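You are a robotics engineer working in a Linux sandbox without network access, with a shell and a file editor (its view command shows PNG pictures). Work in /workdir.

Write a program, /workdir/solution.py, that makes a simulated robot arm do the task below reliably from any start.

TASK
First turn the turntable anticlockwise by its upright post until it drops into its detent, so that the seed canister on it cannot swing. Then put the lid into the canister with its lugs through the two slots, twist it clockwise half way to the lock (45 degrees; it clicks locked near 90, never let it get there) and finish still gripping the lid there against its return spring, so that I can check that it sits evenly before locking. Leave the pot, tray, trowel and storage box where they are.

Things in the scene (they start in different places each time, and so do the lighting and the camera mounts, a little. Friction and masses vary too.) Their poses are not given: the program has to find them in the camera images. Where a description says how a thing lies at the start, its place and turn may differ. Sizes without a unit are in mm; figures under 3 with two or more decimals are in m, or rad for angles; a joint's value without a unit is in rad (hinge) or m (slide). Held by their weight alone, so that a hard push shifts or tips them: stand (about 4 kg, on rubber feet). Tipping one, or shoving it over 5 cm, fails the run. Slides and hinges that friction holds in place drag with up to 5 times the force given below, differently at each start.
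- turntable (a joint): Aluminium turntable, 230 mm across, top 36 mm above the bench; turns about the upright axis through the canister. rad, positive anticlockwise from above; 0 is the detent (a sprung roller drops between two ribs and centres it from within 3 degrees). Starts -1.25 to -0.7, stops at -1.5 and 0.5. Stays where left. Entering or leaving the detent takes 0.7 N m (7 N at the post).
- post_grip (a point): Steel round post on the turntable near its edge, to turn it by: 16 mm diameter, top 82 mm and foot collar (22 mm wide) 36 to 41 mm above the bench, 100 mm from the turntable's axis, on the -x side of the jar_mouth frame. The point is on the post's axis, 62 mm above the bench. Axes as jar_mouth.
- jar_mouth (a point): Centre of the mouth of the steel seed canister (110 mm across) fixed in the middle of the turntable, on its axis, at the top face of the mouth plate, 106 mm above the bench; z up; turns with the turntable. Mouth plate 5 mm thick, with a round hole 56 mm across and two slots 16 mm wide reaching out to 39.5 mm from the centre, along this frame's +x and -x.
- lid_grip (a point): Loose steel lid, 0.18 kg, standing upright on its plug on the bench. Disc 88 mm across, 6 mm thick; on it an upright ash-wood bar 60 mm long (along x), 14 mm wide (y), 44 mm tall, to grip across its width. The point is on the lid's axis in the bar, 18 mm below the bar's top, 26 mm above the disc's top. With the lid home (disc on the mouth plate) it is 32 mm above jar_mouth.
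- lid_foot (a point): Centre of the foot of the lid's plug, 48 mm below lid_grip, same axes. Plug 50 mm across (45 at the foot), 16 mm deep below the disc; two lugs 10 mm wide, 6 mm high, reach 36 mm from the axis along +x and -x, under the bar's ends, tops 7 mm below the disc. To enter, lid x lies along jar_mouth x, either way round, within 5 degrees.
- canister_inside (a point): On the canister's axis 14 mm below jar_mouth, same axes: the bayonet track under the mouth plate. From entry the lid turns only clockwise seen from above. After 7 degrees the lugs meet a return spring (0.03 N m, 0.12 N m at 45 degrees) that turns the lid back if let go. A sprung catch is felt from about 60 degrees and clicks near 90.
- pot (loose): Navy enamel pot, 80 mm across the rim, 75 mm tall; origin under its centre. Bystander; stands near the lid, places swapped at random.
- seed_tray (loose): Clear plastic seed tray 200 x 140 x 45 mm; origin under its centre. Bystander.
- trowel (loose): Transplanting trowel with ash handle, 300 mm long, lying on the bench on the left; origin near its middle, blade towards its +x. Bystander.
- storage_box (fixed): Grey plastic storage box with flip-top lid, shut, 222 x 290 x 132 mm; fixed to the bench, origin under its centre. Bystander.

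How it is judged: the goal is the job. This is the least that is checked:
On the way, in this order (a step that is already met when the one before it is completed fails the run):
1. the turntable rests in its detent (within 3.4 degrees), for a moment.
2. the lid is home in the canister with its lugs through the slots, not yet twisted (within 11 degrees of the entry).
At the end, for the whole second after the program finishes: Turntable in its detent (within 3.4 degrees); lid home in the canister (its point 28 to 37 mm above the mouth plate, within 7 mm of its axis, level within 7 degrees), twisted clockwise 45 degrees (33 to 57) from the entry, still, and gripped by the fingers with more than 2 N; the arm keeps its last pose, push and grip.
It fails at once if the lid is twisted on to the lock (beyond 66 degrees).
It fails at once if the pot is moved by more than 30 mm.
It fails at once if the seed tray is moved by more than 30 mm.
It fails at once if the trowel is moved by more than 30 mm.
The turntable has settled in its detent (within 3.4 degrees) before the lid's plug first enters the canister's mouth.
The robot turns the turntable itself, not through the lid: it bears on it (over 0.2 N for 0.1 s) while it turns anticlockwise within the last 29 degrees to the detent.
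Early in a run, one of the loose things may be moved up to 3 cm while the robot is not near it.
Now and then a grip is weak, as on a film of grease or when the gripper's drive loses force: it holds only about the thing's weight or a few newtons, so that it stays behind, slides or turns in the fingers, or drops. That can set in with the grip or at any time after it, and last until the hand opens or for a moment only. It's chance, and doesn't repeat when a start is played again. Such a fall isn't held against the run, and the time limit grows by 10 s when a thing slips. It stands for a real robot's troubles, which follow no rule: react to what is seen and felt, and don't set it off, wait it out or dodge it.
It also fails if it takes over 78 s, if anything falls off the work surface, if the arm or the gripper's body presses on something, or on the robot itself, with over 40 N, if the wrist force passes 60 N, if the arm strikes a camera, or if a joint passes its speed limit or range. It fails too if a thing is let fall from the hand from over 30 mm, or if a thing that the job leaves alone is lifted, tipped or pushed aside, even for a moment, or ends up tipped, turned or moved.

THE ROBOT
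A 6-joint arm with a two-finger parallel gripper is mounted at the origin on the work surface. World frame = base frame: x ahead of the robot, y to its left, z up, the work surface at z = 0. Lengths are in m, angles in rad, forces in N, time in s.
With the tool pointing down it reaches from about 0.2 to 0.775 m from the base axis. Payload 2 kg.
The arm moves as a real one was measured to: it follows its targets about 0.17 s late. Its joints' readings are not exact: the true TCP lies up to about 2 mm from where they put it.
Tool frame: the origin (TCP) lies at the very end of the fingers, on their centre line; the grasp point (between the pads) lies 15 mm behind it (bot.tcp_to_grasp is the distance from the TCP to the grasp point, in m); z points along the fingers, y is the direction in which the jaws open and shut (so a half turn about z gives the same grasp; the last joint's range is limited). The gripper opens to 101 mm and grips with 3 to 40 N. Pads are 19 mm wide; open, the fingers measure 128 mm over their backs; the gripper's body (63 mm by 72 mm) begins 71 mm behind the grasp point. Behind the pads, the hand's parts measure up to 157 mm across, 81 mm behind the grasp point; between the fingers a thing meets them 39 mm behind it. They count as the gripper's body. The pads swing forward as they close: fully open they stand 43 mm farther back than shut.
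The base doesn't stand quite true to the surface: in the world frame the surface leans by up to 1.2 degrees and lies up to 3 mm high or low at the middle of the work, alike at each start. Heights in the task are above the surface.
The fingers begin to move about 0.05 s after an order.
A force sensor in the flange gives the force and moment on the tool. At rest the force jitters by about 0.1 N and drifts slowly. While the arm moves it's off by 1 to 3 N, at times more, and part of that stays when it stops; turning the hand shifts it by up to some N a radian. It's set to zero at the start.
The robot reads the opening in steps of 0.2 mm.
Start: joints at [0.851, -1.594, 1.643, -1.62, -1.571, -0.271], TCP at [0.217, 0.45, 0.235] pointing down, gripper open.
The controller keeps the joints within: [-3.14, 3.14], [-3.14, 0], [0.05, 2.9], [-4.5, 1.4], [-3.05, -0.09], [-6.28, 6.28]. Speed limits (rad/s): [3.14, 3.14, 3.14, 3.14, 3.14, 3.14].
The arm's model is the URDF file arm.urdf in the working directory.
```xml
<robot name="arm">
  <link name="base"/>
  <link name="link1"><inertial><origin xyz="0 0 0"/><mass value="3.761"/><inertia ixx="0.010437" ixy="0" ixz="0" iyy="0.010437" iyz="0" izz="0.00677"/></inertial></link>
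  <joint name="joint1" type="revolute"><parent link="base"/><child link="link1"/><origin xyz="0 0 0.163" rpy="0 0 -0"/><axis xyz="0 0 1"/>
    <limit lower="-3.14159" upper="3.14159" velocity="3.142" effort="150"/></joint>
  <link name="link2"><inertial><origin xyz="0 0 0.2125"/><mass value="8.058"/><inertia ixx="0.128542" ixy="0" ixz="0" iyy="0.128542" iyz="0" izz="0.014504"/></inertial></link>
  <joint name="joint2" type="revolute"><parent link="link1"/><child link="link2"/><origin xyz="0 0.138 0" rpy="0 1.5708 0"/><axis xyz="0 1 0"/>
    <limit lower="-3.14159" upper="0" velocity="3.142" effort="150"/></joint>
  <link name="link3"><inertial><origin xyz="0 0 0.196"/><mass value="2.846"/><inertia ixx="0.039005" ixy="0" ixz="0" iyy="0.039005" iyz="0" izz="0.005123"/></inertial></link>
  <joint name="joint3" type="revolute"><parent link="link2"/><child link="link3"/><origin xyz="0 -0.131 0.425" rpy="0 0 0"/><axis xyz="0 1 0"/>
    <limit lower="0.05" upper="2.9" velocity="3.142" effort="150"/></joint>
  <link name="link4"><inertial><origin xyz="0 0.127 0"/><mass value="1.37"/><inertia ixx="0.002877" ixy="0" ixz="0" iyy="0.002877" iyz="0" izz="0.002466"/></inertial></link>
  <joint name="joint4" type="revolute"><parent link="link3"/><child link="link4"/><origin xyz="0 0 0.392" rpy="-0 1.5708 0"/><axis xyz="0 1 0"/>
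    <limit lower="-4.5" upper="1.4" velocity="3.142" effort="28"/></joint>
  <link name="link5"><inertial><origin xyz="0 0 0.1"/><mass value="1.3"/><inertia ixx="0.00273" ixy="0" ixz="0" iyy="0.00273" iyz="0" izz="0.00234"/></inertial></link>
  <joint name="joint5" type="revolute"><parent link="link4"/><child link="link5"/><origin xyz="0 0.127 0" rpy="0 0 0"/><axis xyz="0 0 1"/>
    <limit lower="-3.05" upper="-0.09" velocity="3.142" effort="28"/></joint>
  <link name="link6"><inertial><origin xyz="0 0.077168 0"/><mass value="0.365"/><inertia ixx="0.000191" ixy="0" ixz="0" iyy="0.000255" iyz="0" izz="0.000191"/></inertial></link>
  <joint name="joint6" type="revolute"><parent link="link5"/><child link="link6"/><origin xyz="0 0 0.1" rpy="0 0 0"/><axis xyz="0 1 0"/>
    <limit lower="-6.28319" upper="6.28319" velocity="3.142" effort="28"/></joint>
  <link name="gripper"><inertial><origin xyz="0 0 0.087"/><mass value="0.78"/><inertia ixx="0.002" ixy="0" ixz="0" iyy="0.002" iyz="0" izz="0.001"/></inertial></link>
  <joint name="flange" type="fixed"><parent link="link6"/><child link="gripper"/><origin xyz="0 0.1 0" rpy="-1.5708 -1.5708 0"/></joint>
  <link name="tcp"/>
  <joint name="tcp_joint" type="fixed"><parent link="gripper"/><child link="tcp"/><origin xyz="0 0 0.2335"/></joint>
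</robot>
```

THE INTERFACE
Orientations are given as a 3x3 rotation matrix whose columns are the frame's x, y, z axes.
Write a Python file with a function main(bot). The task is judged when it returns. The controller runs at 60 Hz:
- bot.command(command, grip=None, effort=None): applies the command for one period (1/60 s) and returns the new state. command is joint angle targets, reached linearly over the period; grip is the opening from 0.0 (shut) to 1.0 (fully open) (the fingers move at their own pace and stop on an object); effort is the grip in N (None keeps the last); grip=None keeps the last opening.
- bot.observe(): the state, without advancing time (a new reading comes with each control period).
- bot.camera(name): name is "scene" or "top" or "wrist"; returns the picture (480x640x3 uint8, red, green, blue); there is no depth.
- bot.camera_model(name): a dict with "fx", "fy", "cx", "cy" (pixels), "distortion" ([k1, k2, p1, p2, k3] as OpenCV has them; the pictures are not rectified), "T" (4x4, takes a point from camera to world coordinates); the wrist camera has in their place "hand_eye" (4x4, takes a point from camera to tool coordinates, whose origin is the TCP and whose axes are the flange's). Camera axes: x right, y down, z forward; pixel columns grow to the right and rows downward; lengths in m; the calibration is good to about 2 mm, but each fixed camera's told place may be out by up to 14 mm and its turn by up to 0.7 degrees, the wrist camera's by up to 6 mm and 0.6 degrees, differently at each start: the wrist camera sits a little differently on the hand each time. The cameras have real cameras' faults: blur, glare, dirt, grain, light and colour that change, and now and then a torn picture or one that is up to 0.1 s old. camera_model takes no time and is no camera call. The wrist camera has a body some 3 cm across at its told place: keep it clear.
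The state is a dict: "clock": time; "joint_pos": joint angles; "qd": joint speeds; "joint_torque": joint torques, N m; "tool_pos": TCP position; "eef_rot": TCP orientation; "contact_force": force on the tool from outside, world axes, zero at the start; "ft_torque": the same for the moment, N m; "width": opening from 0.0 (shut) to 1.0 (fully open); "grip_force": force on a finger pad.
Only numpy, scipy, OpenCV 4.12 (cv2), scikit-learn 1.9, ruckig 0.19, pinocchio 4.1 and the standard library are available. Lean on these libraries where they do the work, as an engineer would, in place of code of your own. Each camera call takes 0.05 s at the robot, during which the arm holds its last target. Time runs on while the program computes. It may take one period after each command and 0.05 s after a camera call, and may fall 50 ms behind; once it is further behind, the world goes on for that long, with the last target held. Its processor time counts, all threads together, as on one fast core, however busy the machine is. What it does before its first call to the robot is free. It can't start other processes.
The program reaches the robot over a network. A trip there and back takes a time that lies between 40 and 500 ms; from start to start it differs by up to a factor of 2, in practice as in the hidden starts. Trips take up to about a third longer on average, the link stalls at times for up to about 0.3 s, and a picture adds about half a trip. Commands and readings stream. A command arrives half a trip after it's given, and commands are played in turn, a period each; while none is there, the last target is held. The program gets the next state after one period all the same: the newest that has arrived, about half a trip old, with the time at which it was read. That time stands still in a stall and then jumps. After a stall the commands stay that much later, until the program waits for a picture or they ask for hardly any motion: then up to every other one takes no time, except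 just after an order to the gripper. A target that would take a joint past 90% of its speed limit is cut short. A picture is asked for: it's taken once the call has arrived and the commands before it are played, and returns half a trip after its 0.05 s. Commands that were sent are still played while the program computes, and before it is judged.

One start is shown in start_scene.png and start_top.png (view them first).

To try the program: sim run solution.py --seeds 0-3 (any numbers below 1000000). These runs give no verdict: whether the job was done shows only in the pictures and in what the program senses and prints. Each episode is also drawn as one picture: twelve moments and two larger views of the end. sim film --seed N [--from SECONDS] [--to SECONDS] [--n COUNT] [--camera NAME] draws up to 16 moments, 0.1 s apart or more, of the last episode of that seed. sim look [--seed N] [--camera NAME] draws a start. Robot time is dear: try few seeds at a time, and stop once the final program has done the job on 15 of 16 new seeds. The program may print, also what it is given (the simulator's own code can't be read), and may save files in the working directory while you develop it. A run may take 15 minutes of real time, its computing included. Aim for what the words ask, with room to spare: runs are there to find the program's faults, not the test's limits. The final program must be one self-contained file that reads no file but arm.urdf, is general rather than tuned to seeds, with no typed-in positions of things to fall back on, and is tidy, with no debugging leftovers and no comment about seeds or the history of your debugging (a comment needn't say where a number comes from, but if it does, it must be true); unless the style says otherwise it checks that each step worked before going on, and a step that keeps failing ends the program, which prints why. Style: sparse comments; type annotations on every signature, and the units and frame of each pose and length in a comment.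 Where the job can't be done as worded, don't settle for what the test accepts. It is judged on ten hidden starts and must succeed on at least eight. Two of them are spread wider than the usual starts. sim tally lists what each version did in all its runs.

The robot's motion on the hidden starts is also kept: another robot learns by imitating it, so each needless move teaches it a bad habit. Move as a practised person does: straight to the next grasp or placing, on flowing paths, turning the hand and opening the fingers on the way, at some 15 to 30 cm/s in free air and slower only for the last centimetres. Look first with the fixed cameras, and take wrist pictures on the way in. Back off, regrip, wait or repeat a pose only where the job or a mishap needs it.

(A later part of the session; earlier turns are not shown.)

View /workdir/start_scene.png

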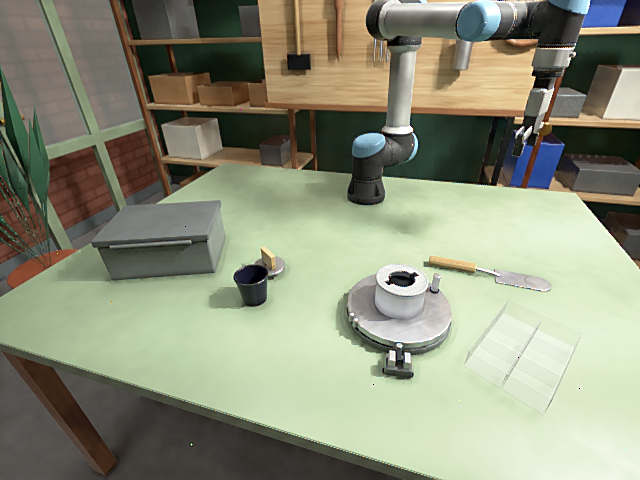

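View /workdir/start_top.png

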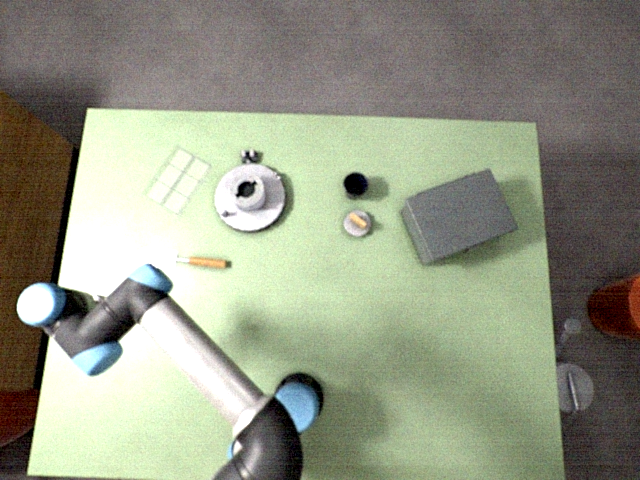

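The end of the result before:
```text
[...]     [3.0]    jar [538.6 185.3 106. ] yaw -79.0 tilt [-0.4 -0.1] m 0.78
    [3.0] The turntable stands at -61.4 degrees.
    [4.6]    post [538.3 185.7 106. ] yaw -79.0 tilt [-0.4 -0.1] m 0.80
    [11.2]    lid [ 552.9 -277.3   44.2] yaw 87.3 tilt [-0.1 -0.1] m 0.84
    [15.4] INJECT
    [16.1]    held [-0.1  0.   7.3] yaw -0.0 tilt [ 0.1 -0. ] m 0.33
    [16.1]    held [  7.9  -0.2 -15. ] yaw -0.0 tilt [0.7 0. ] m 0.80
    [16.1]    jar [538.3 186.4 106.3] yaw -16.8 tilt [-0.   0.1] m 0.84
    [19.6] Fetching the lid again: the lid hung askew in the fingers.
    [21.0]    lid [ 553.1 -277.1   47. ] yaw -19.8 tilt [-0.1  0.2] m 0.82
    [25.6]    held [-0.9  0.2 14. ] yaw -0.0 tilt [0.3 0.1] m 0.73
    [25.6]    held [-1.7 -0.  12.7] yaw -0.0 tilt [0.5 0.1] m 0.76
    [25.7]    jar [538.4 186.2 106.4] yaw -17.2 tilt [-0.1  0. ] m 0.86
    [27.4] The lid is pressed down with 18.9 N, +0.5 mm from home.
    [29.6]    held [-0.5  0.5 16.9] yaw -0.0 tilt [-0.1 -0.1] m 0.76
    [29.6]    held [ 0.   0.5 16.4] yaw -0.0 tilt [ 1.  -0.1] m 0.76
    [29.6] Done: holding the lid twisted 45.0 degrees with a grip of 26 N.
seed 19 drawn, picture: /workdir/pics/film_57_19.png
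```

```bash
cd /workdir; python3 - <<'E'
import sys;sys.path.insert(0,'dev')
from ed import Ed
e=Ed()
e.rep("in ((-0.036, 0.0), (-0.05, 0.025), (-0.06, -0.03)):","in MOUTH_VIEWS:")
e.rep("in ((0.04, 0.04), (0.0, 0.015), (-0.02, -0.02)):","in TABLE_VIEWS:")
e.rep("FAST, NEAR, SLOW",'''# Places to look from, tried in turn: m of the TCP ahead of and left of the turntable's axis.
TABLE_VIEWS = ((0.04, 0.04), (0.0, 0.015), (-0.02, -0.02))
MOUTH_VIEWS = ((-0.036, 0.0), (-0.05, 0.025), (-0.06, -0.03))
FAST, NEAR, SLOW''')
e.rep('''            self.put_lid_back()
            raise Mishap("the lid hung askew in the fingers")''','''            if lid_match > FAIR_MATCH and not leans(held) and np.hypot(*(lid - jar)[:2, 3]) < 0.042:
                self.lid = lid  # it all but stands on the mouth plate
                arm.release()
            else:
                self.put_lid_back()
            raise Mishap("the lid had slid in the fingers")''')
e.save()
e=Ed('dev/mk.sh')
e.rep("_cmd=_Rec.command;","if MODE=='side': MODE='fall';MOUTH_VIEWS=((-0.03,0.075),)+MOUTH_VIEWS\n_cmd=_Rec.command;");e.rep("'late':50","'late':38");e.save()
E
. dev/mk.sh; mk side 21 | grep -vE "  (hand|detent|post) ";mk fall 20 | grep -vE "  (hand|detent|post) "; mk late 22 | grep -vE "  (hand|detent|post) "
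```

```text
seed 21: ran (25.63 s, 0.72 s of it while the program computed)
  peaks (forces smoothed over 0.04 s; joint_speed as a share of its limit): {'wrist_N': 17.49, 'joint_speed': 0.59}
    [3.2]    jar [551.9  41.1 105.8] yaw -67.7 tilt [-0.2  0.4] m 0.76
    [3.2] The turntable stands at -51.7 degrees.
    [10.8]    lid [ 552.3 -236.4   44.7] yaw 63.6 tilt [0.1 0.1] m 0.88
    [14.2] INJECT
    [14.8] Fetching the lid again: the lid slipped from the fingers.
    [16.0]    lid [ 575.1 -114.4   50.5] yaw 18.2 tilt [-0.1 -0.2] m 0.45
    [16.2]    lid [ 574.7 -115.6   47. ] yaw 16.2 tilt [-3.9 -8.6] m 0.65
    [16.2]    lid [ 575.6 -119.    51. ] yaw 16.1 tilt [ -0.6 -22.3] m 0.81
    [16.2]    lid [ 574.8 -118.4   51.5] yaw -3.6 tilt [ -2.3 -19.3] m 0.74
    [16.2]    lid [ 575.6 -119.    50.8] yaw 16.2 tilt [ -0.5 -22.3] m 0.81
    [16.3]    lid [ 575.6 -119.    50.8] yaw 16.3 tilt [ -0.4 -22.3] m 0.81
    [16.3]    lid [ 574.6 -115.5   48. ] yaw 16.3 tilt [-4.1 -8.3] m 0.71
    [16.3]    lid [ 576.1 -118.2   51.3] yaw 34.0 tilt [  0.1 -19.1] m 0.70
    [16.3]    lid [ 575.7 -119.    50.8] yaw 17.0 tilt [ -0.3 -22. ] m 0.82
    [20.0]    held [-0.7 -0.3 15. ] yaw -0.0 tilt [0.2 0. ] m 0.72
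    [20.0]    held [-1.2 -0.4 13.7] yaw -0.0 tilt [-0.1 -0. ] m 0.76
    [20.1]    jar [572.8  41.3 106.3] yaw -16.5 tilt [-0.2  0. ] m 0.83
    [22.1] The lid is pressed down with 8.8 N, -0.3 mm from home.
    [24.2]    held [-0.3  0.3 18.3] yaw 0.0 tilt [-1. -0.] m 0.81
    [24.2]    held [ 0.4  0.2 17.9] yaw 0.0 tilt [ 0.7 -0. ] m 0.74
    [24.2] Done: holding the lid twisted 45.0 degrees with a grip of 26 N.
seed 21 drawn, picture: /workdir/pics/film_58_21.png
seed 20: ran (24.93 s, 0.76 s of it while the program computed)
  peaks (forces smoothed over 0.04 s; joint_speed as a share of its limit): {'wrist_N': 17.56, 'joint_speed': 0.33}
    [2.9]    jar [582.9 144.5 106.3] yaw -57.8 tilt [0.2 0.3] m 0.80
    [3.0] The turntable stands at -59.0 degrees.
    [10.8]    lid [ 523.8 -260.5   44. ] yaw -73.9 tilt [0.3 0. ] m 0.79
    [14.8] INJECT
    [15.3]    held [ -0.3  -0.1 -13.2] yaw -0.0 tilt [ 0.2 -0.1] m 0.26
    [15.3]    held [ 11.9  -0.1 -16. ] yaw -0.0 tilt [ 1.3 -0.1] m 0.70
    [15.4]    jar [583.8 147.  106. ] yaw 1.2 tilt [-0.3  0.1] m 0.76
    [15.6] Fetching the lid again: the lid had slid in the fingers.
    [16.8]    lid [636.5 142.7  47.8] yaw -5.9 tilt [-0.  -0.1] m 0.30
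    [17.0]    lid [610.3 148.1 157.1] yaw 177.7 tilt [3.4 1.5] m 0.70
    [17.0]    lid [610.4 147.7 157.3] yaw -0.4 tilt [3.4 0.5] m 0.78
    [17.0]    lid [615.9 149.  139.4] yaw 2.0 tilt [21.9  3.4] m 0.53
    [17.1]    lid [616.1 149.8 137.8] yaw -1.5 tilt [-9.2  1.5] m 0.47
    [17.1]    lid [615.7 148.9 138.1] yaw 1.6 tilt [20.6  4.1] m 0.56
    [17.1]    lid [610.3 148.1 157. ] yaw -2.2 tilt [3.4 1.5] m 0.69
    [17.1]    lid [608.4 148.  154.5] yaw -0.5 tilt [-1.2  0.7] m 0.81
    [17.1]    lid [608.4 148.  154.5] yaw 179.5 tilt [-1.2  0.7] m 0.81
    [19.6]    held [ 0.3  0.2 15.1] yaw -0.0 tilt [ 0.5 -0. ] m 0.76
    [19.6]    held [-0.3  0.1 14.9] yaw 0.0 tilt [1.5 0. ] m 0.88
    [19.7]    jar [583.8 147.  106.1] yaw 1.5 tilt [-0.4  0.2] m 0.85
    [21.4] The lid is pressed down with 17.9 N, +0.5 mm from home.
    [23.5]    held [-0.2 -0.2 15.1] yaw -0.0 tilt [1.1 0. ] m 0.84
    [23.5]    held [-0.4 -0.4 14.4] yaw -0.0 tilt [ 1.2 -0. ] m 0.84
    [23.5] Done: holding the lid twisted 45.0 degrees with a grip of 26 N.
seed 20 drawn, picture: /workdir/pics/film_59_20.png
seed 22: ran (34.45 s, 0.56 s of it while the program computed)
  peaks (forces smoothed over 0.04 s; joint_speed as a share of its limit): {'wrist_N': 33.15, 'joint_speed': 0.33}
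    [3.1]    jar [645.2 130.6 105.3] yaw -50.7 tilt [-0.5 -0.2] m 0.79
    [3.2] The turntable stands at -57.1 degrees.
    [11.3]    lid [ 600.1 -303.2   45. ] yaw 24.7 tilt [-0.2  0. ] m 0.89
    [15.9]    held [-1.9 -0.8 14.7] yaw -0.0 tilt [ 0.5 -0. ] m 0.82
    [15.9]    held [-2.9 -0.9 13.8] yaw -0.0 tilt [-1.  0.] m 0.82
    [16.0]    jar [644.9 131.6 105.5] yaw 7.0 tilt [ 0.1 -0. ] m 0.89
    [16.2] INJECT
    [17.1] The lid is pressed down with 34.1 N, +29.1 mm from home.
    [17.6]    held [-2.  -0.8 -9.6] yaw 0.0 tilt [-0.1 -0. ] m 0.37
    [17.6]    held [-8.6 -0.6  0.7] yaw -0.0 tilt [13. -0.] m 0.70
    [18.2]    held [-1.7 -1.1 -9.2] yaw 0.0 tilt [ 0.1 -0.1] m 0.39
    [18.2]    held [-8.7 -0.6  0.6] yaw -0.0 tilt [12.8 -0. ] m 0.72
    [19.4]    held [-1.9 -0.3 -9.6] yaw 0.0 tilt [ 0.3 -0. ] m 0.32
    [19.4]    held [-8.  -0.6 -0.3] yaw -0.0 tilt [14.6  0. ] m 0.71
    [19.4]    jar [644.9 131.4 105.6] yaw 7.0 tilt [ 0.2 -0. ] m 0.89
    [22.9] Fetching the lid again: the lid had slid in the fingers.
    [24.4]    lid [ 609.4 -302.    44.6] yaw 7.8 tilt [-0.1  0.1] m 0.89
    [29.0]    held [-1.7 -0.7 15. ] yaw -0.0 tilt [ 0.4 -0. ] m 0.82
    [29.0]    held [-2.6 -0.8 14.1] yaw -0.0 tilt [-1.2  0.1] m 0.80
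    [29.1]    jar [644.9 131.4 105.5] yaw 7.0 tilt [ 0.1 -0. ] m 0.89
    [30.9] The lid is pressed down with 11.3 N, -0.0 mm from home.
    [33.0]    held [-2.2  0.1 14.3] yaw 0.0 tilt [ 0.6 -0.1] m 0.83
    [33.0]    held [-2.6 -0.1 13.6] yaw 0.0 tilt [ 0.6 -0. ] m 0.87
    [33.0] Done: holding the lid twisted 45.0 degrees with a grip of 26 N.
seed 22 drawn, picture: /workdir/pics/film_60_22.png
```

```bash
cd /workdir; sed -i 's/POST_WIDTH = 0.036, /POST_WIDTH = 0.033, /' solution.py; python3 - <<'E'
import sys,glob,re,ast;sys.path.insert(0,'dev')
from off import *
o=[]
for f in sorted(glob.glob('dev/r_*.pkl')):
    b=Fake(f[6:-4]);V=Cameras(b,Arm(b)).fixed();o.append((rough_jar(*V)[1],rough_lid(*V)[1]))
print(len(o),np.sort(np.array(o)*100,0)[:5].T)
s=open('solution.py').read();t=ast.parse(s)
names={n.id for n in ast.walk(t) if isinstance(n,ast.Name)}|{n.name for n in ast.walk(t) if isinstance(n,ast.FunctionDef)}
print('once',[n for n in names if len(re.findall(r'\b'+n+r'\b',s))==1]);print([i+1 for i,l in enumerate(s.split('\n')) if len(l)>104])
E
sed -n '1,425p' solution.py
```

```text
37 [[55.9 55.9 57.8 58.0 58.0]
 [27.1 29.5 29.5 43.7 47.2]]
once ['enumerate', 'main', 'slice', 'staticmethod', 'list']
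[349, 426, 702, 723, 749]
"""Turn the turntable into its detent, fit the lid and hold it twisted half way to the lock.

Units: m, rad, N, s; px in pictures. Unless a comment says otherwise, poses (4x4) and points are
in the bench frame: the base frame tilted and shifted so that the bench top is z = 0.
A hand pose is six numbers in that frame: the TCP's x, y and z, the heading of tool x, and the
lean about x and y away from pointing straight down.
"""
from __future__ import annotations

from collections.abc import Callable, Sequence
from typing import Any

import cv2
import numpy as np
import pinocchio as pin
from scipy.ndimage import convolve1d, uniform_filter1d
from scipy.optimize import least_squares

Array = np.ndarray
cv2.setNumThreads(1)


class StepFailed(Exception):
    """A step keeps failing, and the job ends."""


class Mishap(Exception):
    """The lid has to be fetched again."""


# ---------------------------------------------------------------- geometry

def pose(position: Sequence[float] = (0, 0, 0), turn: Sequence[float] = (0, 0, 0)) -> Array:
    """Pose from a position (m) and a rotation vector (rad), both in the parent frame."""
    result = np.eye(4)
    result[:3, :3] = pin.exp3(np.array(turn, float))
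    result[:3, 3] = position
    return result


def upright(position: Sequence[float], yaw: float) -> Array:
    return pose(position, (0, 0, yaw))


def place(frames: Array, points: Array) -> Array:
    """Points given in a frame (or in each of a stack of frames), in the parent frame."""
    return points @ np.swapaxes(frames[..., :3, :3], -1, -2) + frames[..., None, :3, 3]


def heading(frame: Array) -> float:
    return float(np.arctan2(frame[1, 0], frame[0, 0]))


def leans(frame: Array) -> bool:
    return bool(frame[2, 2] < np.cos(0.1))


def nearest(angle: float, to: float, period: float = 2 * np.pi) -> float:
    return to + (angle - to + period / 2) % period - period / 2


def hand_at(point: Array, height: float, yaw: float, ahead: float = 0, left: float = 0) -> Array:
    """Plumb hand pose at a height (m), `ahead` and `left` (m) of a point as seen along the heading."""
    c, s = np.cos(yaw), np.sin(yaw)
    return np.array([point[0] + c * ahead - s * left, point[1] + s * ahead + c * left,
                     height, yaw, 0, 0])


def hand_frame(hand: Array) -> Array:
    """A hand pose as a frame at the TCP with x ahead and z up the fingers."""
    return pose(hand[:3], (*hand[4:], 0)) @ pose(turn=(0, 0, hand[3]))


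def hand_pose(frame: Array) -> Array:
    """The inverse of hand_frame."""
    axis = np.cross(UP, frame[:3, 2])
    lean = axis / np.sinc(np.arctan2(np.linalg.norm(axis), frame[2, 2]) / np.pi)
    return np.r_[frame[:3, 3], heading(pose(turn=-lean) @ frame), lean[:2]]


def raised(hand: Array, by: float) -> Array:
    """A hand pose drawn back along the fingers by a length (m)."""
    return np.r_[hand[:3] + by * hand_frame(hand)[:3, 2], hand[3:]]


def arc(radius: float, centre: Sequence[float], count: int, start: float = 0,
        stop: float = 2 * np.pi) -> Array:
    """Edge model of a level arc, anticlockwise: points (m) and unit tangents, 2 x count x 3."""
    a = start + (np.arange(count) + 0.5) / count * (stop - start)
    return np.array([centre + radius * np.c_[np.cos(a), np.sin(a), 0 * a],
                     np.c_[-np.sin(a), np.cos(a), 0 * a]])


def lines(corners: Sequence[Sequence[float]], count: int) -> Array:
    """Edge model of a polyline (m) with `count` points on each side."""
    ends = np.array(corners, float)
    sides = np.repeat(np.diff(ends, axis=0), count, axis=0)
    share = np.tile(np.arange(1, count + 1) / (count + 1), len(ends) - 1)[:, None]
    return np.array([np.repeat(ends[:-1], count, axis=0) + share * sides,
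                     sides / np.linalg.norm(sides, axis=1, keepdims=True)])


def rectangle(centre: Sequence[float], half_x: float, half_y: float, count: int) -> Array:
    signs = np.array([(-1, -1, 0), (1, -1, 0), (1, 1, 0), (-1, 1, 0), (-1, -1, 0)])
    return lines(centre + signs * (half_x, half_y, 0), count)


def lattice(xs: Sequence[float], ys: Sequence[float], zs: Sequence[float] = (0,)) -> Array:
    return np.stack(np.meshgrid(xs, ys, zs), -1).reshape(-1, 3)


def bench_grid(low: Sequence[float], high: Sequence[float], cell: float) -> Array:
    """Points on the bench between two corners (m), rows x columns x 3."""
    x, y = np.meshgrid(np.arange(low[0], high[0], cell), np.arange(low[1], high[1], cell))
    return np.stack([x, y, 0 * x], -1)


# ---------------------------------------------------------------- the cell and the parts

UP = np.array([0.0, 0.0, 1.0])
POINT_DOWN = np.diag([1.0, -1.0, -1.0, 1.0])
PERIOD = 1 / 60  # s

# Measured with the wrist camera: the bench frame in the base frame, and the true tool frame in
# the one that the joint readings give.
BENCH = pose((0, 0, -0.0097), (-0.005, -0.0135, 0))
TOOL_TRIM = pose(turn=(0, 0, 0.022))
GRASP_TRIM = 0.001  # m along tool x by which a lid lies beyond where it is seen
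WORK_AREA = bench_grid((0.16, -0.6), (0.9, 0.56), 0.004)

# Straight edges of one half of the fully open hand, mm in the tool frame.
HAND_OUTLINE = np.array([
    [(9.49, 50.59, -43.31), (-9.48, 50.51, -43.36)],
    [(-9.36, 50.46, -42.96), (-9.33, 50.48, -56.93)],
    [(8.26, 54.79, -42.34), (7.63, 61.52, -41.52)],
    [(9.23, 61.81, -46.93), (8.59, 63.18, -68.47)],
    [(4.88, 66.03, -70.36), (4.66, 71.64, -81.22)],
    [(3.46, 39.13, -77.25), (4.16, 14.34, -83.32)],
    [(16.0, 26.61, -100.85), (16.0, 31.32, -114.79)]])
HAND_EDGES = np.hstack([lines(edge * (1, side, 1) / 1000, 6)
                        for edge in HAND_OUTLINE for side in (1, -1)])
FULL_OPENING = 0.101  # m

# Heights above the bench and radii, m.
TABLE_HEIGHT, MOUTH_HEIGHT = 0.036, 0.106
COLLAR_HEIGHT, POST_GRIP_HEIGHT, POST_HEIGHT = 0.039, 0.065, 0.082
TABLE_RADIUS, CANISTER_RADIUS, HOLE_RADIUS, POST_CIRCLE = 0.114, 0.0545, 0.0283, 0.100
# Edges in the jar_mouth frame, m: the round ones, and the slots and post that show its heading.
ROUND_EDGES = np.hstack(
    [arc(HOLE_RADIUS, (0, 0, 0), 24, a + 0.35, a + np.pi - 0.35) for a in (0, np.pi)]
    + [arc(CANISTER_RADIUS, (0, 0, -0.0007), 48),
       arc(TABLE_RADIUS, (0, 0, TABLE_HEIGHT - MOUTH_HEIGHT), 80)])
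POST_EDGES = np.hstack([
    arc(0.0078, (-POST_CIRCLE, 0, POST_HEIGHT - MOUTH_HEIGHT), 24),
    arc(0.011, (-POST_CIRCLE, 0, COLLAR_HEIGHT - MOUTH_HEIGHT), 16, 1.4, 2 * np.pi - 1.4)])
SLOT = np.array([(29, -7.8, 0), (39.2, -7.8, 0), (39.2, 7.8, 0), (29, 7.8, 0)]) / 1000
HEADING_EDGES = np.hstack([lines(SLOT, 5), lines(-SLOT, 5), POST_EDGES])
POST_AND_RIM_EDGES = np.hstack([
    POST_EDGES, arc(TABLE_RADIUS, (0, 0, TABLE_HEIGHT - MOUTH_HEIGHT), 30, np.pi - 0.7, np.pi + 0.7)])
JAR_EDGES = np.hstack([ROUND_EDGES, HEADING_EDGES])
# Tops of the detent's roller and cheeks, m in the jar_mouth frame with the turntable in its detent.
DETENT_EDGES = np.hstack([arc(0.0055, (0.1213, 0, -0.069), 24)]
                         + [rectangle((0.151, y, -0.066), 0.011, 0.006, 4) for y in (-0.014, 0.014)])

# The lid, m in the lid_grip frame.
DISC_RADIUS, DISC_DEPTH, FOOT_DEPTH, HOME_HEIGHT, BAR_WIDTH = 0.0434, 0.0265, 0.048, 0.032, 0.014
BAR_TOP = rectangle((0, 0, 0.0175), 0.0295, 0.0065, 6)
LID_EDGES = np.hstack([arc(DISC_RADIUS, (0, 0, -DISC_DEPTH), 56), BAR_TOP])
HELD_LID_EDGES = np.hstack([arc(DISC_RADIUS, (0, 0, -DISC_DEPTH), 60, -2.0, 2.0), BAR_TOP,
                            lines([(0.03, -0.006, -0.026), (0.03, 0.006, -0.026)], 6)])
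BAR_POINTS = lattice(np.linspace(-0.028, 0.028, 7), (-0.005, 0.005), (-0.015, 0.016))

# Hand heights (TCP above the bench) and openings, m.
TRAVEL_HEIGHT, CARRY_HEIGHT, SURVEY_HEIGHT, SEARCH_HEIGHT = 0.15, 0.17, 0.19, 0.22
APPROACH_OPENING, EMPTY_OPENING, POST_WIDTH = 0.033, 0.009, 0.016
LOWEST_GRASP = -0.007  # m of lid_grip above the TCP; lower, the pads barely hold the bar
# Places to look from, tried in turn: m of the TCP ahead of and left of the turntable's axis.
TABLE_VIEWS = ((0.04, 0.04), (0.0, 0.015), (-0.02, -0.02))
MOUTH_VIEWS = ((-0.036, 0.0), (-0.05, 0.025), (-0.06, -0.03))
FAST, NEAR, SLOW, CREEP = 0.27, 0.16, 0.05, 0.02  # m/s
HAND_TURN, TABLE_TURN, DETENT_TURN, LID_TURN = 1.5, 0.9, 0.3, 0.7  # rad/s
POST_EFFORT, CARRY_EFFORT, TWIST_EFFORT = 15.0, 12.0, 30.0  # N
TOUCH_PUSH, JAM_PUSH = 2.5, 10.0  # N up on the hand, the lid's lost weight included
SNAG_MOMENT = 0.55  # N m; more may drag the turntable out of its detent
TWIST, DETENT_TOLERANCE = np.radians(45), np.radians(3)
GOOD_MATCH, FAIR_MATCH = 0.52, 0.45  # shares of a model's edge points
TRIES = 3


# ---------------------------------------------------------------- vision

class View:
    """A picture with its camera's model and pose."""

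    def __init__(self, picture: Array, model: dict[str, Any], camera: Array) -> None:
        self.image = cv2.GaussianBlur(picture.astype(np.float32), (0, 0), 0.8)
        self.model, self.camera = model, camera
        self.clear = np.zeros(picture.shape[:2], np.uint8)
        self.clear[5:-5, 5:-5] = 1

    def project(self, points: Array) -> Array:
        local = (points - self.camera[:3, 3]) @ self.camera[:3, :3]
        depth = np.maximum(local[..., 2], 1e-3)
        x, y = np.clip(local[..., 0] / depth, -1.1, 1.1), np.clip(local[..., 1] / depth, -0.9, 0.9)
        k1, k2, p1, p2, k3 = self.model["distortion"]
        r2 = x * x + y * y
        gain = 1 + r2 * (k1 + r2 * (k2 + r2 * k3)) + 2 * (p1 * y + p2 * x)
        return np.stack([self.model["fx"] * (x * gain + p2 * r2) + self.model["cx"],
                         self.model["fy"] * (y * gain + p1 * r2) + self.model["cy"]], -1)

    def sample(self, pixels: Array) -> Array:
        return cv2.remap(self.image, pixels.astype(np.float32), None, cv2.INTER_LINEAR,
                         borderMode=cv2.BORDER_REPLICATE)

    def colours(self, points: Array) -> Array:
        return self.sample(self.project(points))

    def hide(self, points: Array) -> None:
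        """Ignore the part of the picture behind the points' convex hull."""
        cv2.fillConvexPoly(self.clear, cv2.convexHull(self.project(points).astype(np.int32)), 0)

    def sees(self, pixels: Array) -> Array:
        index = np.clip(pixels, 0, np.array(self.clear.shape[::-1]) - 1).astype(int)
        return self.clear[index[..., 1], index[..., 0]] > 0

    def outline(self, frames: Array, edges: Array) -> tuple[Array, Array, Array]:
        """An edge model's pixels, unit normals (to the left of the tangents) and visibility."""
        pixels = self.project(place(frames, edges[0]))
        along = self.project(place(frames, edges[0] + 1e-4 * edges[1])) - pixels
        normals = along[..., ::-1] * (1, -1) / (np.linalg.norm(along, axis=-1)[..., None] + 1e-12)
        return pixels, normals, self.sees(pixels)


def ring_score(view: View, grid: Array, radius: float, height: float) -> Array:
    """How well (up to 1) a level circle at a height above each grid point matches the edges."""
    pixels = view.project(grid + height * UP)
    plane = np.log(view.sample(pixels) + 20)
    gx, gy = cv2.Sobel(plane, -1, 1, 0), cv2.Sobel(plane, -1, 0, 1)
    xx, yy, xy = (np.einsum("ijk,ijk->ij", a, b) for a, b in ((gx, gx), (gy, gy), (gx, gy)))
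    weight = view.sees(pixels) / (xx + yy + 4 * np.median((xx + yy)[::4, ::4]) + 0.01)
    cells = radius / (grid[0, 1, 0] - grid[0, 0, 0])
    v, u = np.mgrid[(slice(-int(cells) - 3, int(cells) + 4),) * 2]
    ring = np.exp(-(np.hypot(u, v) - cells) ** 2)
    kernel = ring / ring.sum() * np.exp(2j * np.arctan2(v, u))
    return (cv2.filter2D((xx - yy) * weight, -1, kernel.real)
            + cv2.filter2D(2 * xy * weight, -1, kernel.imag))


def jar_score(view: View, grid: Array) -> Array:
    return (0.6 * ring_score(view, grid, TABLE_RADIUS, TABLE_HEIGHT)
            + 0.25 * ring_score(view, grid, CANISTER_RADIUS, MOUTH_HEIGHT)
            + 0.15 * ring_score(view, grid, HOLE_RADIUS, MOUTH_HEIGHT))


def woodness(colours: Array, bench_colour: Array) -> Array:
    red, green, blue = np.moveaxis(np.log((colours + 10) / (bench_colour + 10)), -1, 0)
    return np.clip(np.minimum(red - green - 0.10, red - blue - 0.12) / 0.15, 0, 1)


def lid_score(view: View, grid: Array, bench_colour: Array, base: float = 0) -> Array:
    """Score of a disc with wood on it, for a lid whose foot is `base` (m) above each grid point."""
    span = int(0.028 / (grid[0, 1, 0] - grid[0, 0, 0])) | 1
    wood = woodness(view.colours(grid + (base + FOOT_DEPTH) * UP), bench_colour)
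    return (np.minimum(3 * cv2.blur(wood, (span, span)), 1)
            * ring_score(view, grid, DISC_RADIUS, base + FOOT_DEPTH - DISC_DEPTH))


def peak(grid: Array, score: Array) -> Array:
    return grid.reshape(-1, 3)[np.argmax(score)]


def agreed_peaks(grid: Array, scores: Sequence[Array]) -> tuple[Array, Array]:
    """Each camera's best point near the place that all of them favour, and its score there."""
    shared = sum(cv2.dilate(s, np.ones((17, 17), np.uint8)) + 0.01 * s for s in scores)
    near = np.linalg.norm(grid - peak(grid, shared), axis=-1) < 0.08
    return (np.array([peak(grid, s * near) for s in scores]),
            np.array([(s * near).max() for s in scores]))


def contrast(view: View, frames: Array, edges: Array, gap: float) -> Array:
    """Step in colour (-1 to 1) over `gap` px to either side of the edges, for each pose."""
    pixels, normals, seen = view.outline(frames, edges)
    ratio = (view.sample(pixels + gap * normals) + 15) / (view.sample(pixels - gap * normals) + 15)
    return np.tanh(3 * np.log(ratio)) * seen[..., None]


def best_shift(view: View, frame: Array, edges: Array, shifts: Array) -> Array:
    """The pose shifted by whichever of the shifts (m, its own axes) best matches the edges."""
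    frames = np.tile(frame, (len(shifts), 1, 1))
    frames[:, :3, 3] = place(frame, shifts)
    return frames[np.argmax(np.abs(contrast(view, frames, edges, 2.5)).sum((1, 2)))]


def bar_pose(view: View, near: Array, bench_colour: Array) -> Array:
    """The upright lid_grip pose close to a point that puts the bar on the most wood."""
    steps = np.linspace(-0.004, 0.004, 5)
    frames = np.array([upright(near + shift, yaw) for shift in lattice(steps, steps)
                       for yaw in np.arange(0, np.pi, 0.07)])
    score = woodness(view.colours(place(frames, BAR_POINTS)), bench_colour).mean(1)
    best = frames[score >= 0.97 * score.max()]
    yaw = np.angle(np.sum((best[:, 0, 0] + 1j * best[:, 1, 0]) ** 2)) / 2
    return upright(best[:, :3, 3].mean(0), yaw)


def find_edges(view: View, pixels: Array, normals: Array, reach: float) -> tuple[Array, Array]:
    """The strongest edge within `reach` px of each pixel along its normal, and if there is one."""
    steps = np.arange(-reach - 1.5, reach + 1.6, 0.5)
    profile = view.sample(pixels[:, None] + steps[:, None] * normals[:, None])
    slope = np.linalg.norm(profile[:, 4:] - profile[:, :-4], axis=-1)
    steps, inner = steps[3:-3], slope[:, 1:-1]
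    crest = (inner >= slope[:, :-2]) & (inner > slope[:, 2:])
    rows, best = np.arange(len(pixels)), np.argmax(crest * inner * np.exp(-(steps / reach) ** 2), 1)
    before, at, after = (slope[rows, best + k] for k in range(3))
    found = crest[rows, best] & (at > 5)
    offset = steps[best] + 0.25 * (before - after) / np.minimum(before - 2 * at + after, -1e-6)
    return pixels + (found * offset)[:, None] * normals, found


def fit_edges(view: View, guess: Array, edges: Array, spread: Sequence[float]) -> tuple[Array, float]:
    """Refine a pose; also gives the share of the visible edge points that match the picture.

    `spread` is how far the guess may be out along (m) and about (rad) its own axes.
    """
    def misses(change: Array) -> Array:
        moved = view.project(place(guess @ pose(*np.split(change * spread, 2)), edges[0]))
        return np.sum((moved - targets) * normals, axis=1)[found & seen]

    def costs(change: Array) -> Array:
        miss = misses(change)
        return np.r_[miss / (1 + (miss / 0.8) ** 2) ** 0.3, change]

    change = np.zeros(6)
    for reach in (8, 5, 3, 3):
        pixels, normals, seen = view.outline(guess @ pose(*np.split(change * spread, 2)), edges)
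        targets, found = find_edges(view, pixels, normals, reach)
        change = least_squares(costs, change, ftol=1e-3, max_nfev=12).x
    matches = np.sum(np.abs(misses(change)) < 1.2)
    return guess @ pose(*np.split(change * spread, 2)), matches / max(seen.sum(), len(seen) / 2)


def fit_jar(view: View, near: Array, yaw: float) -> tuple[Array, float]:
    """The jar_mouth pose near a point and within 1.2 rad of a heading, and its match."""
    spread = (0.01, 0.01, 0.0005, 0.003, 0.003, 0.1)
    grid = bench_grid(near - 0.18, near + 0.18, 0.0025)
    score = jar_score(view, grid) * (np.linalg.norm((grid - near)[..., :2], axis=-1) < 0.08)
    fits = []
    for _ in range(3):
        axis = peak(grid, score)
        centred, _ = fit_edges(view, upright(axis + MOUTH_HEIGHT * UP, yaw), ROUND_EDGES, spread[:5] + (0,))
        frames = np.array([centred @ upright((0, 0, 0), a) for a in np.arange(-1.2, 1.2, 0.008)])
        best = np.argmax(np.abs(contrast(view, frames, HEADING_EDGES, 2)).sum((1, 2)))
        fits.append(fit_edges(view, frames[best], JAR_EDGES, spread))
        if fits[-1][1] > GOOD_MATCH + 0.1:
            break
        score[np.linalg.norm(grid - axis, axis=-1) < 0.008] = 0
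    return max(fits, key=lambda fit: fit[1])


def fit_post(view: View, jar: Array) -> tuple[Array, float]:
    """The jar_mouth pose shifted along the bench to where the post now shows, and its match."""
    steps = np.arange(-0.036, 0.0361, 0.0015)
    guess = best_shift(view, jar, POST_AND_RIM_EDGES, lattice(steps, steps))
    return fit_edges(view, guess, POST_AND_RIM_EDGES, (0.005, 0.005, 0, 0, 0, 0))


def fit_detent(view: View, jar: Array, rough: float) -> tuple[float, float]:
    """The heading that jar_mouth will have in the detent, and the contrast that shows it."""
    yaws = rough + np.arange(-0.3, 0.3, 0.003)
    frames = np.array([jar @ upright((0, 0, 0), yaw - heading(jar)) for yaw in yaws])
    score = np.max([contrast(view, frames @ pose((out, 0, 0)), DETENT_EDGES, 1.5).mean((1, 2))
                    for out in (-0.002, -0.001, 0, 0.001, 0.002)], axis=0)
    score = uniform_filter1d(score, 5)
    return float(yaws[np.argmax(score)]), float(score.max())


def fit_standing_lid(view: View, near: Array, bench_colour: Array) -> tuple[Array, float]:
    """The lid_grip pose of the lid standing on the bench near a point, and its match."""
    grid = bench_grid(near - 0.18, near + 0.18, 0.0025)
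    centre = peak(grid, lid_score(view, grid, bench_colour))
    guess = bar_pose(view, centre + FOOT_DEPTH * UP, bench_colour)
    return fit_edges(view, guess, LID_EDGES, (0.01, 0.01, 0.002, 0.005, 0.005, 0.2))


def fit_fallen_lid(view: View, near: Array, bench_colour: Array) -> tuple[Array, float]:
    """The lid_grip pose of a lid that leans on or lies on something near a point, and its match."""
    grid = bench_grid(near - 0.18, near + 0.18, 0.002) + 0.07 * UP
    wood = woodness(view.colours(grid), bench_colour) * view.sees(view.project(grid)) > 0.5
    _, labels = cv2.connectedComponents(wood.astype(np.uint8))
    blobs = [grid[labels == k].mean(0) for k in np.flatnonzero(np.bincount(labels.ravel()) > 120) if k]
    if not blobs:
        return np.eye(4), 0.0
    sight = min(blobs, key=lambda blob: np.linalg.norm(blob[:2] - near[:2])) - view.camera[:3, 3]
    steps = np.linspace(-0.75, 0.75, 9)
    turns = np.array([pose(turn=lean) for lean in lattice(steps, steps) if np.linalg.norm(lean) < 0.8])
    yaws = np.array([upright(0.004 * UP, yaw) for yaw in np.arange(0, np.pi, 0.13)])
    spots = np.array([pose(view.camera[:3, 3] + sight * (height - view.camera[2, 3]) / sight[2])
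                      for height in np.arange(0.035, 0.16, 0.012)])
    frames = (spots[:, None, None] @ turns[:, None] @ yaws).reshape(-1, 4, 4)
    score = (woodness(view.colours(place(frames, BAR_POINTS)), bench_colour).mean(1) ** 2
             * np.abs(contrast(view, frames, LID_EDGES[:, ::2], 2.5)).mean((1, 2)))
    return max((fit_edges(view, frame, LID_EDGES, (0.01, 0.01, 0.01, 0.2, 0.2, 0.2))
                for frame in frames[np.argsort(score)[-8:]]), key=lambda fit: fit[1])


def fit_loose_lid(view: View, near: Array, bench_colour: Array) -> tuple[Array, float]:
    """The lid_grip pose of the lid near a point, however it lies with its bar up, and its match."""
    standing, match = fit_standing_lid(view, near, bench_colour)
    if match < GOOD_MATCH + 0.18:
        fallen, fallen_match = fit_fallen_lid(view, near, bench_colour)
        if fallen_match > match + 0.08 and not on_bench(fallen):
            return fallen, fallen_match
    return standing, match


def on_bench(lid: Array) -> bool:
    return bool(lid[2, 2] > np.cos(0.2) and lid[2, 3] < FOOT_DEPTH + 0.015)


def fit_held_lid(view: View, expected: Array) -> tuple[Array, float]:
    """The lid_grip pose in the fingers, where it can only slide and pitch, and its match."""
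    def fit(along: Sequence[float], play: float, pitch: float) -> tuple[Array, float]:
        shifts = lattice(along, (0,), np.arange(-0.03, 0.024, 0.0015))
        guess = best_shift(view, expected, HELD_LID_EDGES, shifts)
        return fit_edges(view, guess, HELD_LID_EDGES, (play, 0.001, 2 * play, 0.003, pitch, 0.003))
```

```bash
cd /workdir; cat > dev/t3.py <<'E'
from off import *
L=[]
for k in '0 1 2 3 4 5 6 7 8 9 10 11 12 13weak 14stay 15drop 16weak 17late 18late 19fall 20fall 21side 22late'.split():
    b,c=load(k);V=c.fixed();C=[np.median(v.colours(WORK_AREA[::4,::4]),axis=(0,1)) for v in V]
    M=[lid_score(v,WORK_AREA,q) for v,q in zip(V,C)];p,s=agreed_peaks(WORK_AREA,M);far=np.linalg.norm(WORK_AREA-p[0],axis=-1)>.1
    r=[]
    for v,q,f in zip(V,C,p):
        l=np.log((v.colours(f[None,None]+.055*UP)[0,0]+10)/(q+10));r+=[l[0]-l[1],l[0]-l[2]]
    print(k,s*100,np.array([m[far].max() for m in M])*100,(p[0]-p[1])[:2]*1e3,np.array(r)*100)
    if s.min()<.35: L+=[b.camera('top'),b.camera('scene')]
if L:show(L,2)
E
python3 dev/t3.py
```

View /workdir/dev/w.png

```text
0 [79.9 39.7] [16.7 19.0] [12.0  8.0] [36.5 46.9 32.9 43.1]
1 [59.5 58.2] [18.4 45.3] [-28.0   8.0] [15.4 14.5 26.7 37.9]
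2 [39.2 48.1] [10.6 23.5] [ 12.0 -12.0] [30.5 37.1 25.4 39.6]
3 [66.1 56.6] [22.4 19.6] [-44.0 -32.0] [31.3 39.4 30.5 46.9]
4 [68.1 58.4] [17.4 18.8] [-36.0   4.0] [33.0 41.1 29.0 45.9]
5 [66.4 44.7] [20.3 19.4] [-36.0  -8.0] [25.9 30.1 29.0 43.7]
6 [74.4 44.4] [11.6 17.1] [-8.0  0.0] [36.3 44.3 29.4 45.8]
7 [60.4 50.6] [19.9 28.3] [12.0  8.0] [24.8 23.5 28.5 40.9]
8 [84.9 44.8] [16.5 20.2] [-52.0 -28.0] [32.1 41.0 14.4 23.6]
9 [41.6 54.5] [20.3 54.5] [-100.0  -16.0] [-0.0  6.2 21.6 31.9]
10 [71.0 60.5] [15.2 21.3] [-16.0   4.0] [24.6 16.1 25.1 33.7]
11 [ 0.0 59.1] [ 0.0 59.1] [-348.0 -392.0] [-8.8  9.8 31.4 43.7]
12 [67.6 54.9] [32.8  4.9] [-52.0 -24.0] [17.3 11.1 24.1 33.5]
13weak [63.8 47.5] [14.7 31.6] [20.0  4.0] [33.5 47.3 30.3 45.0]
14stay [53.8 40.6] [28.9 36.7] [-20.0  -4.0] [21.4 13.0 18.3 32.8]
15drop [88.0 55.0] [22.0 33.6] [-12.0 -12.0] [30.9 40.6 28.9 38.1]
16weak [62.0 58.2] [14.3 53.8] [-68.0 -44.0] [14.3 12.6 23.7 36.6]
17late [65.5 54.5] [ 3.0 15.3] [-20.0  -8.0] [22.6 14.0 25.6 39.6]
18late [ 9.3 44.9] [ 9.7 22.7] [-28.0  -8.0] [14.5 32.7 26.6 41.1]
19fall [68.1 49.7] [14.7 22.4] [-4.0 12.0] [39.0 53.0 29.2 49.4]
20fall [73.0 54.8] [13.8 22.8] [16.0 -8.0] [33.0 43.5 29.5 45.5]
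21side [64.9 44.8] [16.3 29.9] [28.0  0.0] [29.2 29.6 28.1 33.8]
22late [70.3 61.2] [ 3.3 17.5] [  0.0 -16.0] [26.7 33.1 23.2 30.4]
```

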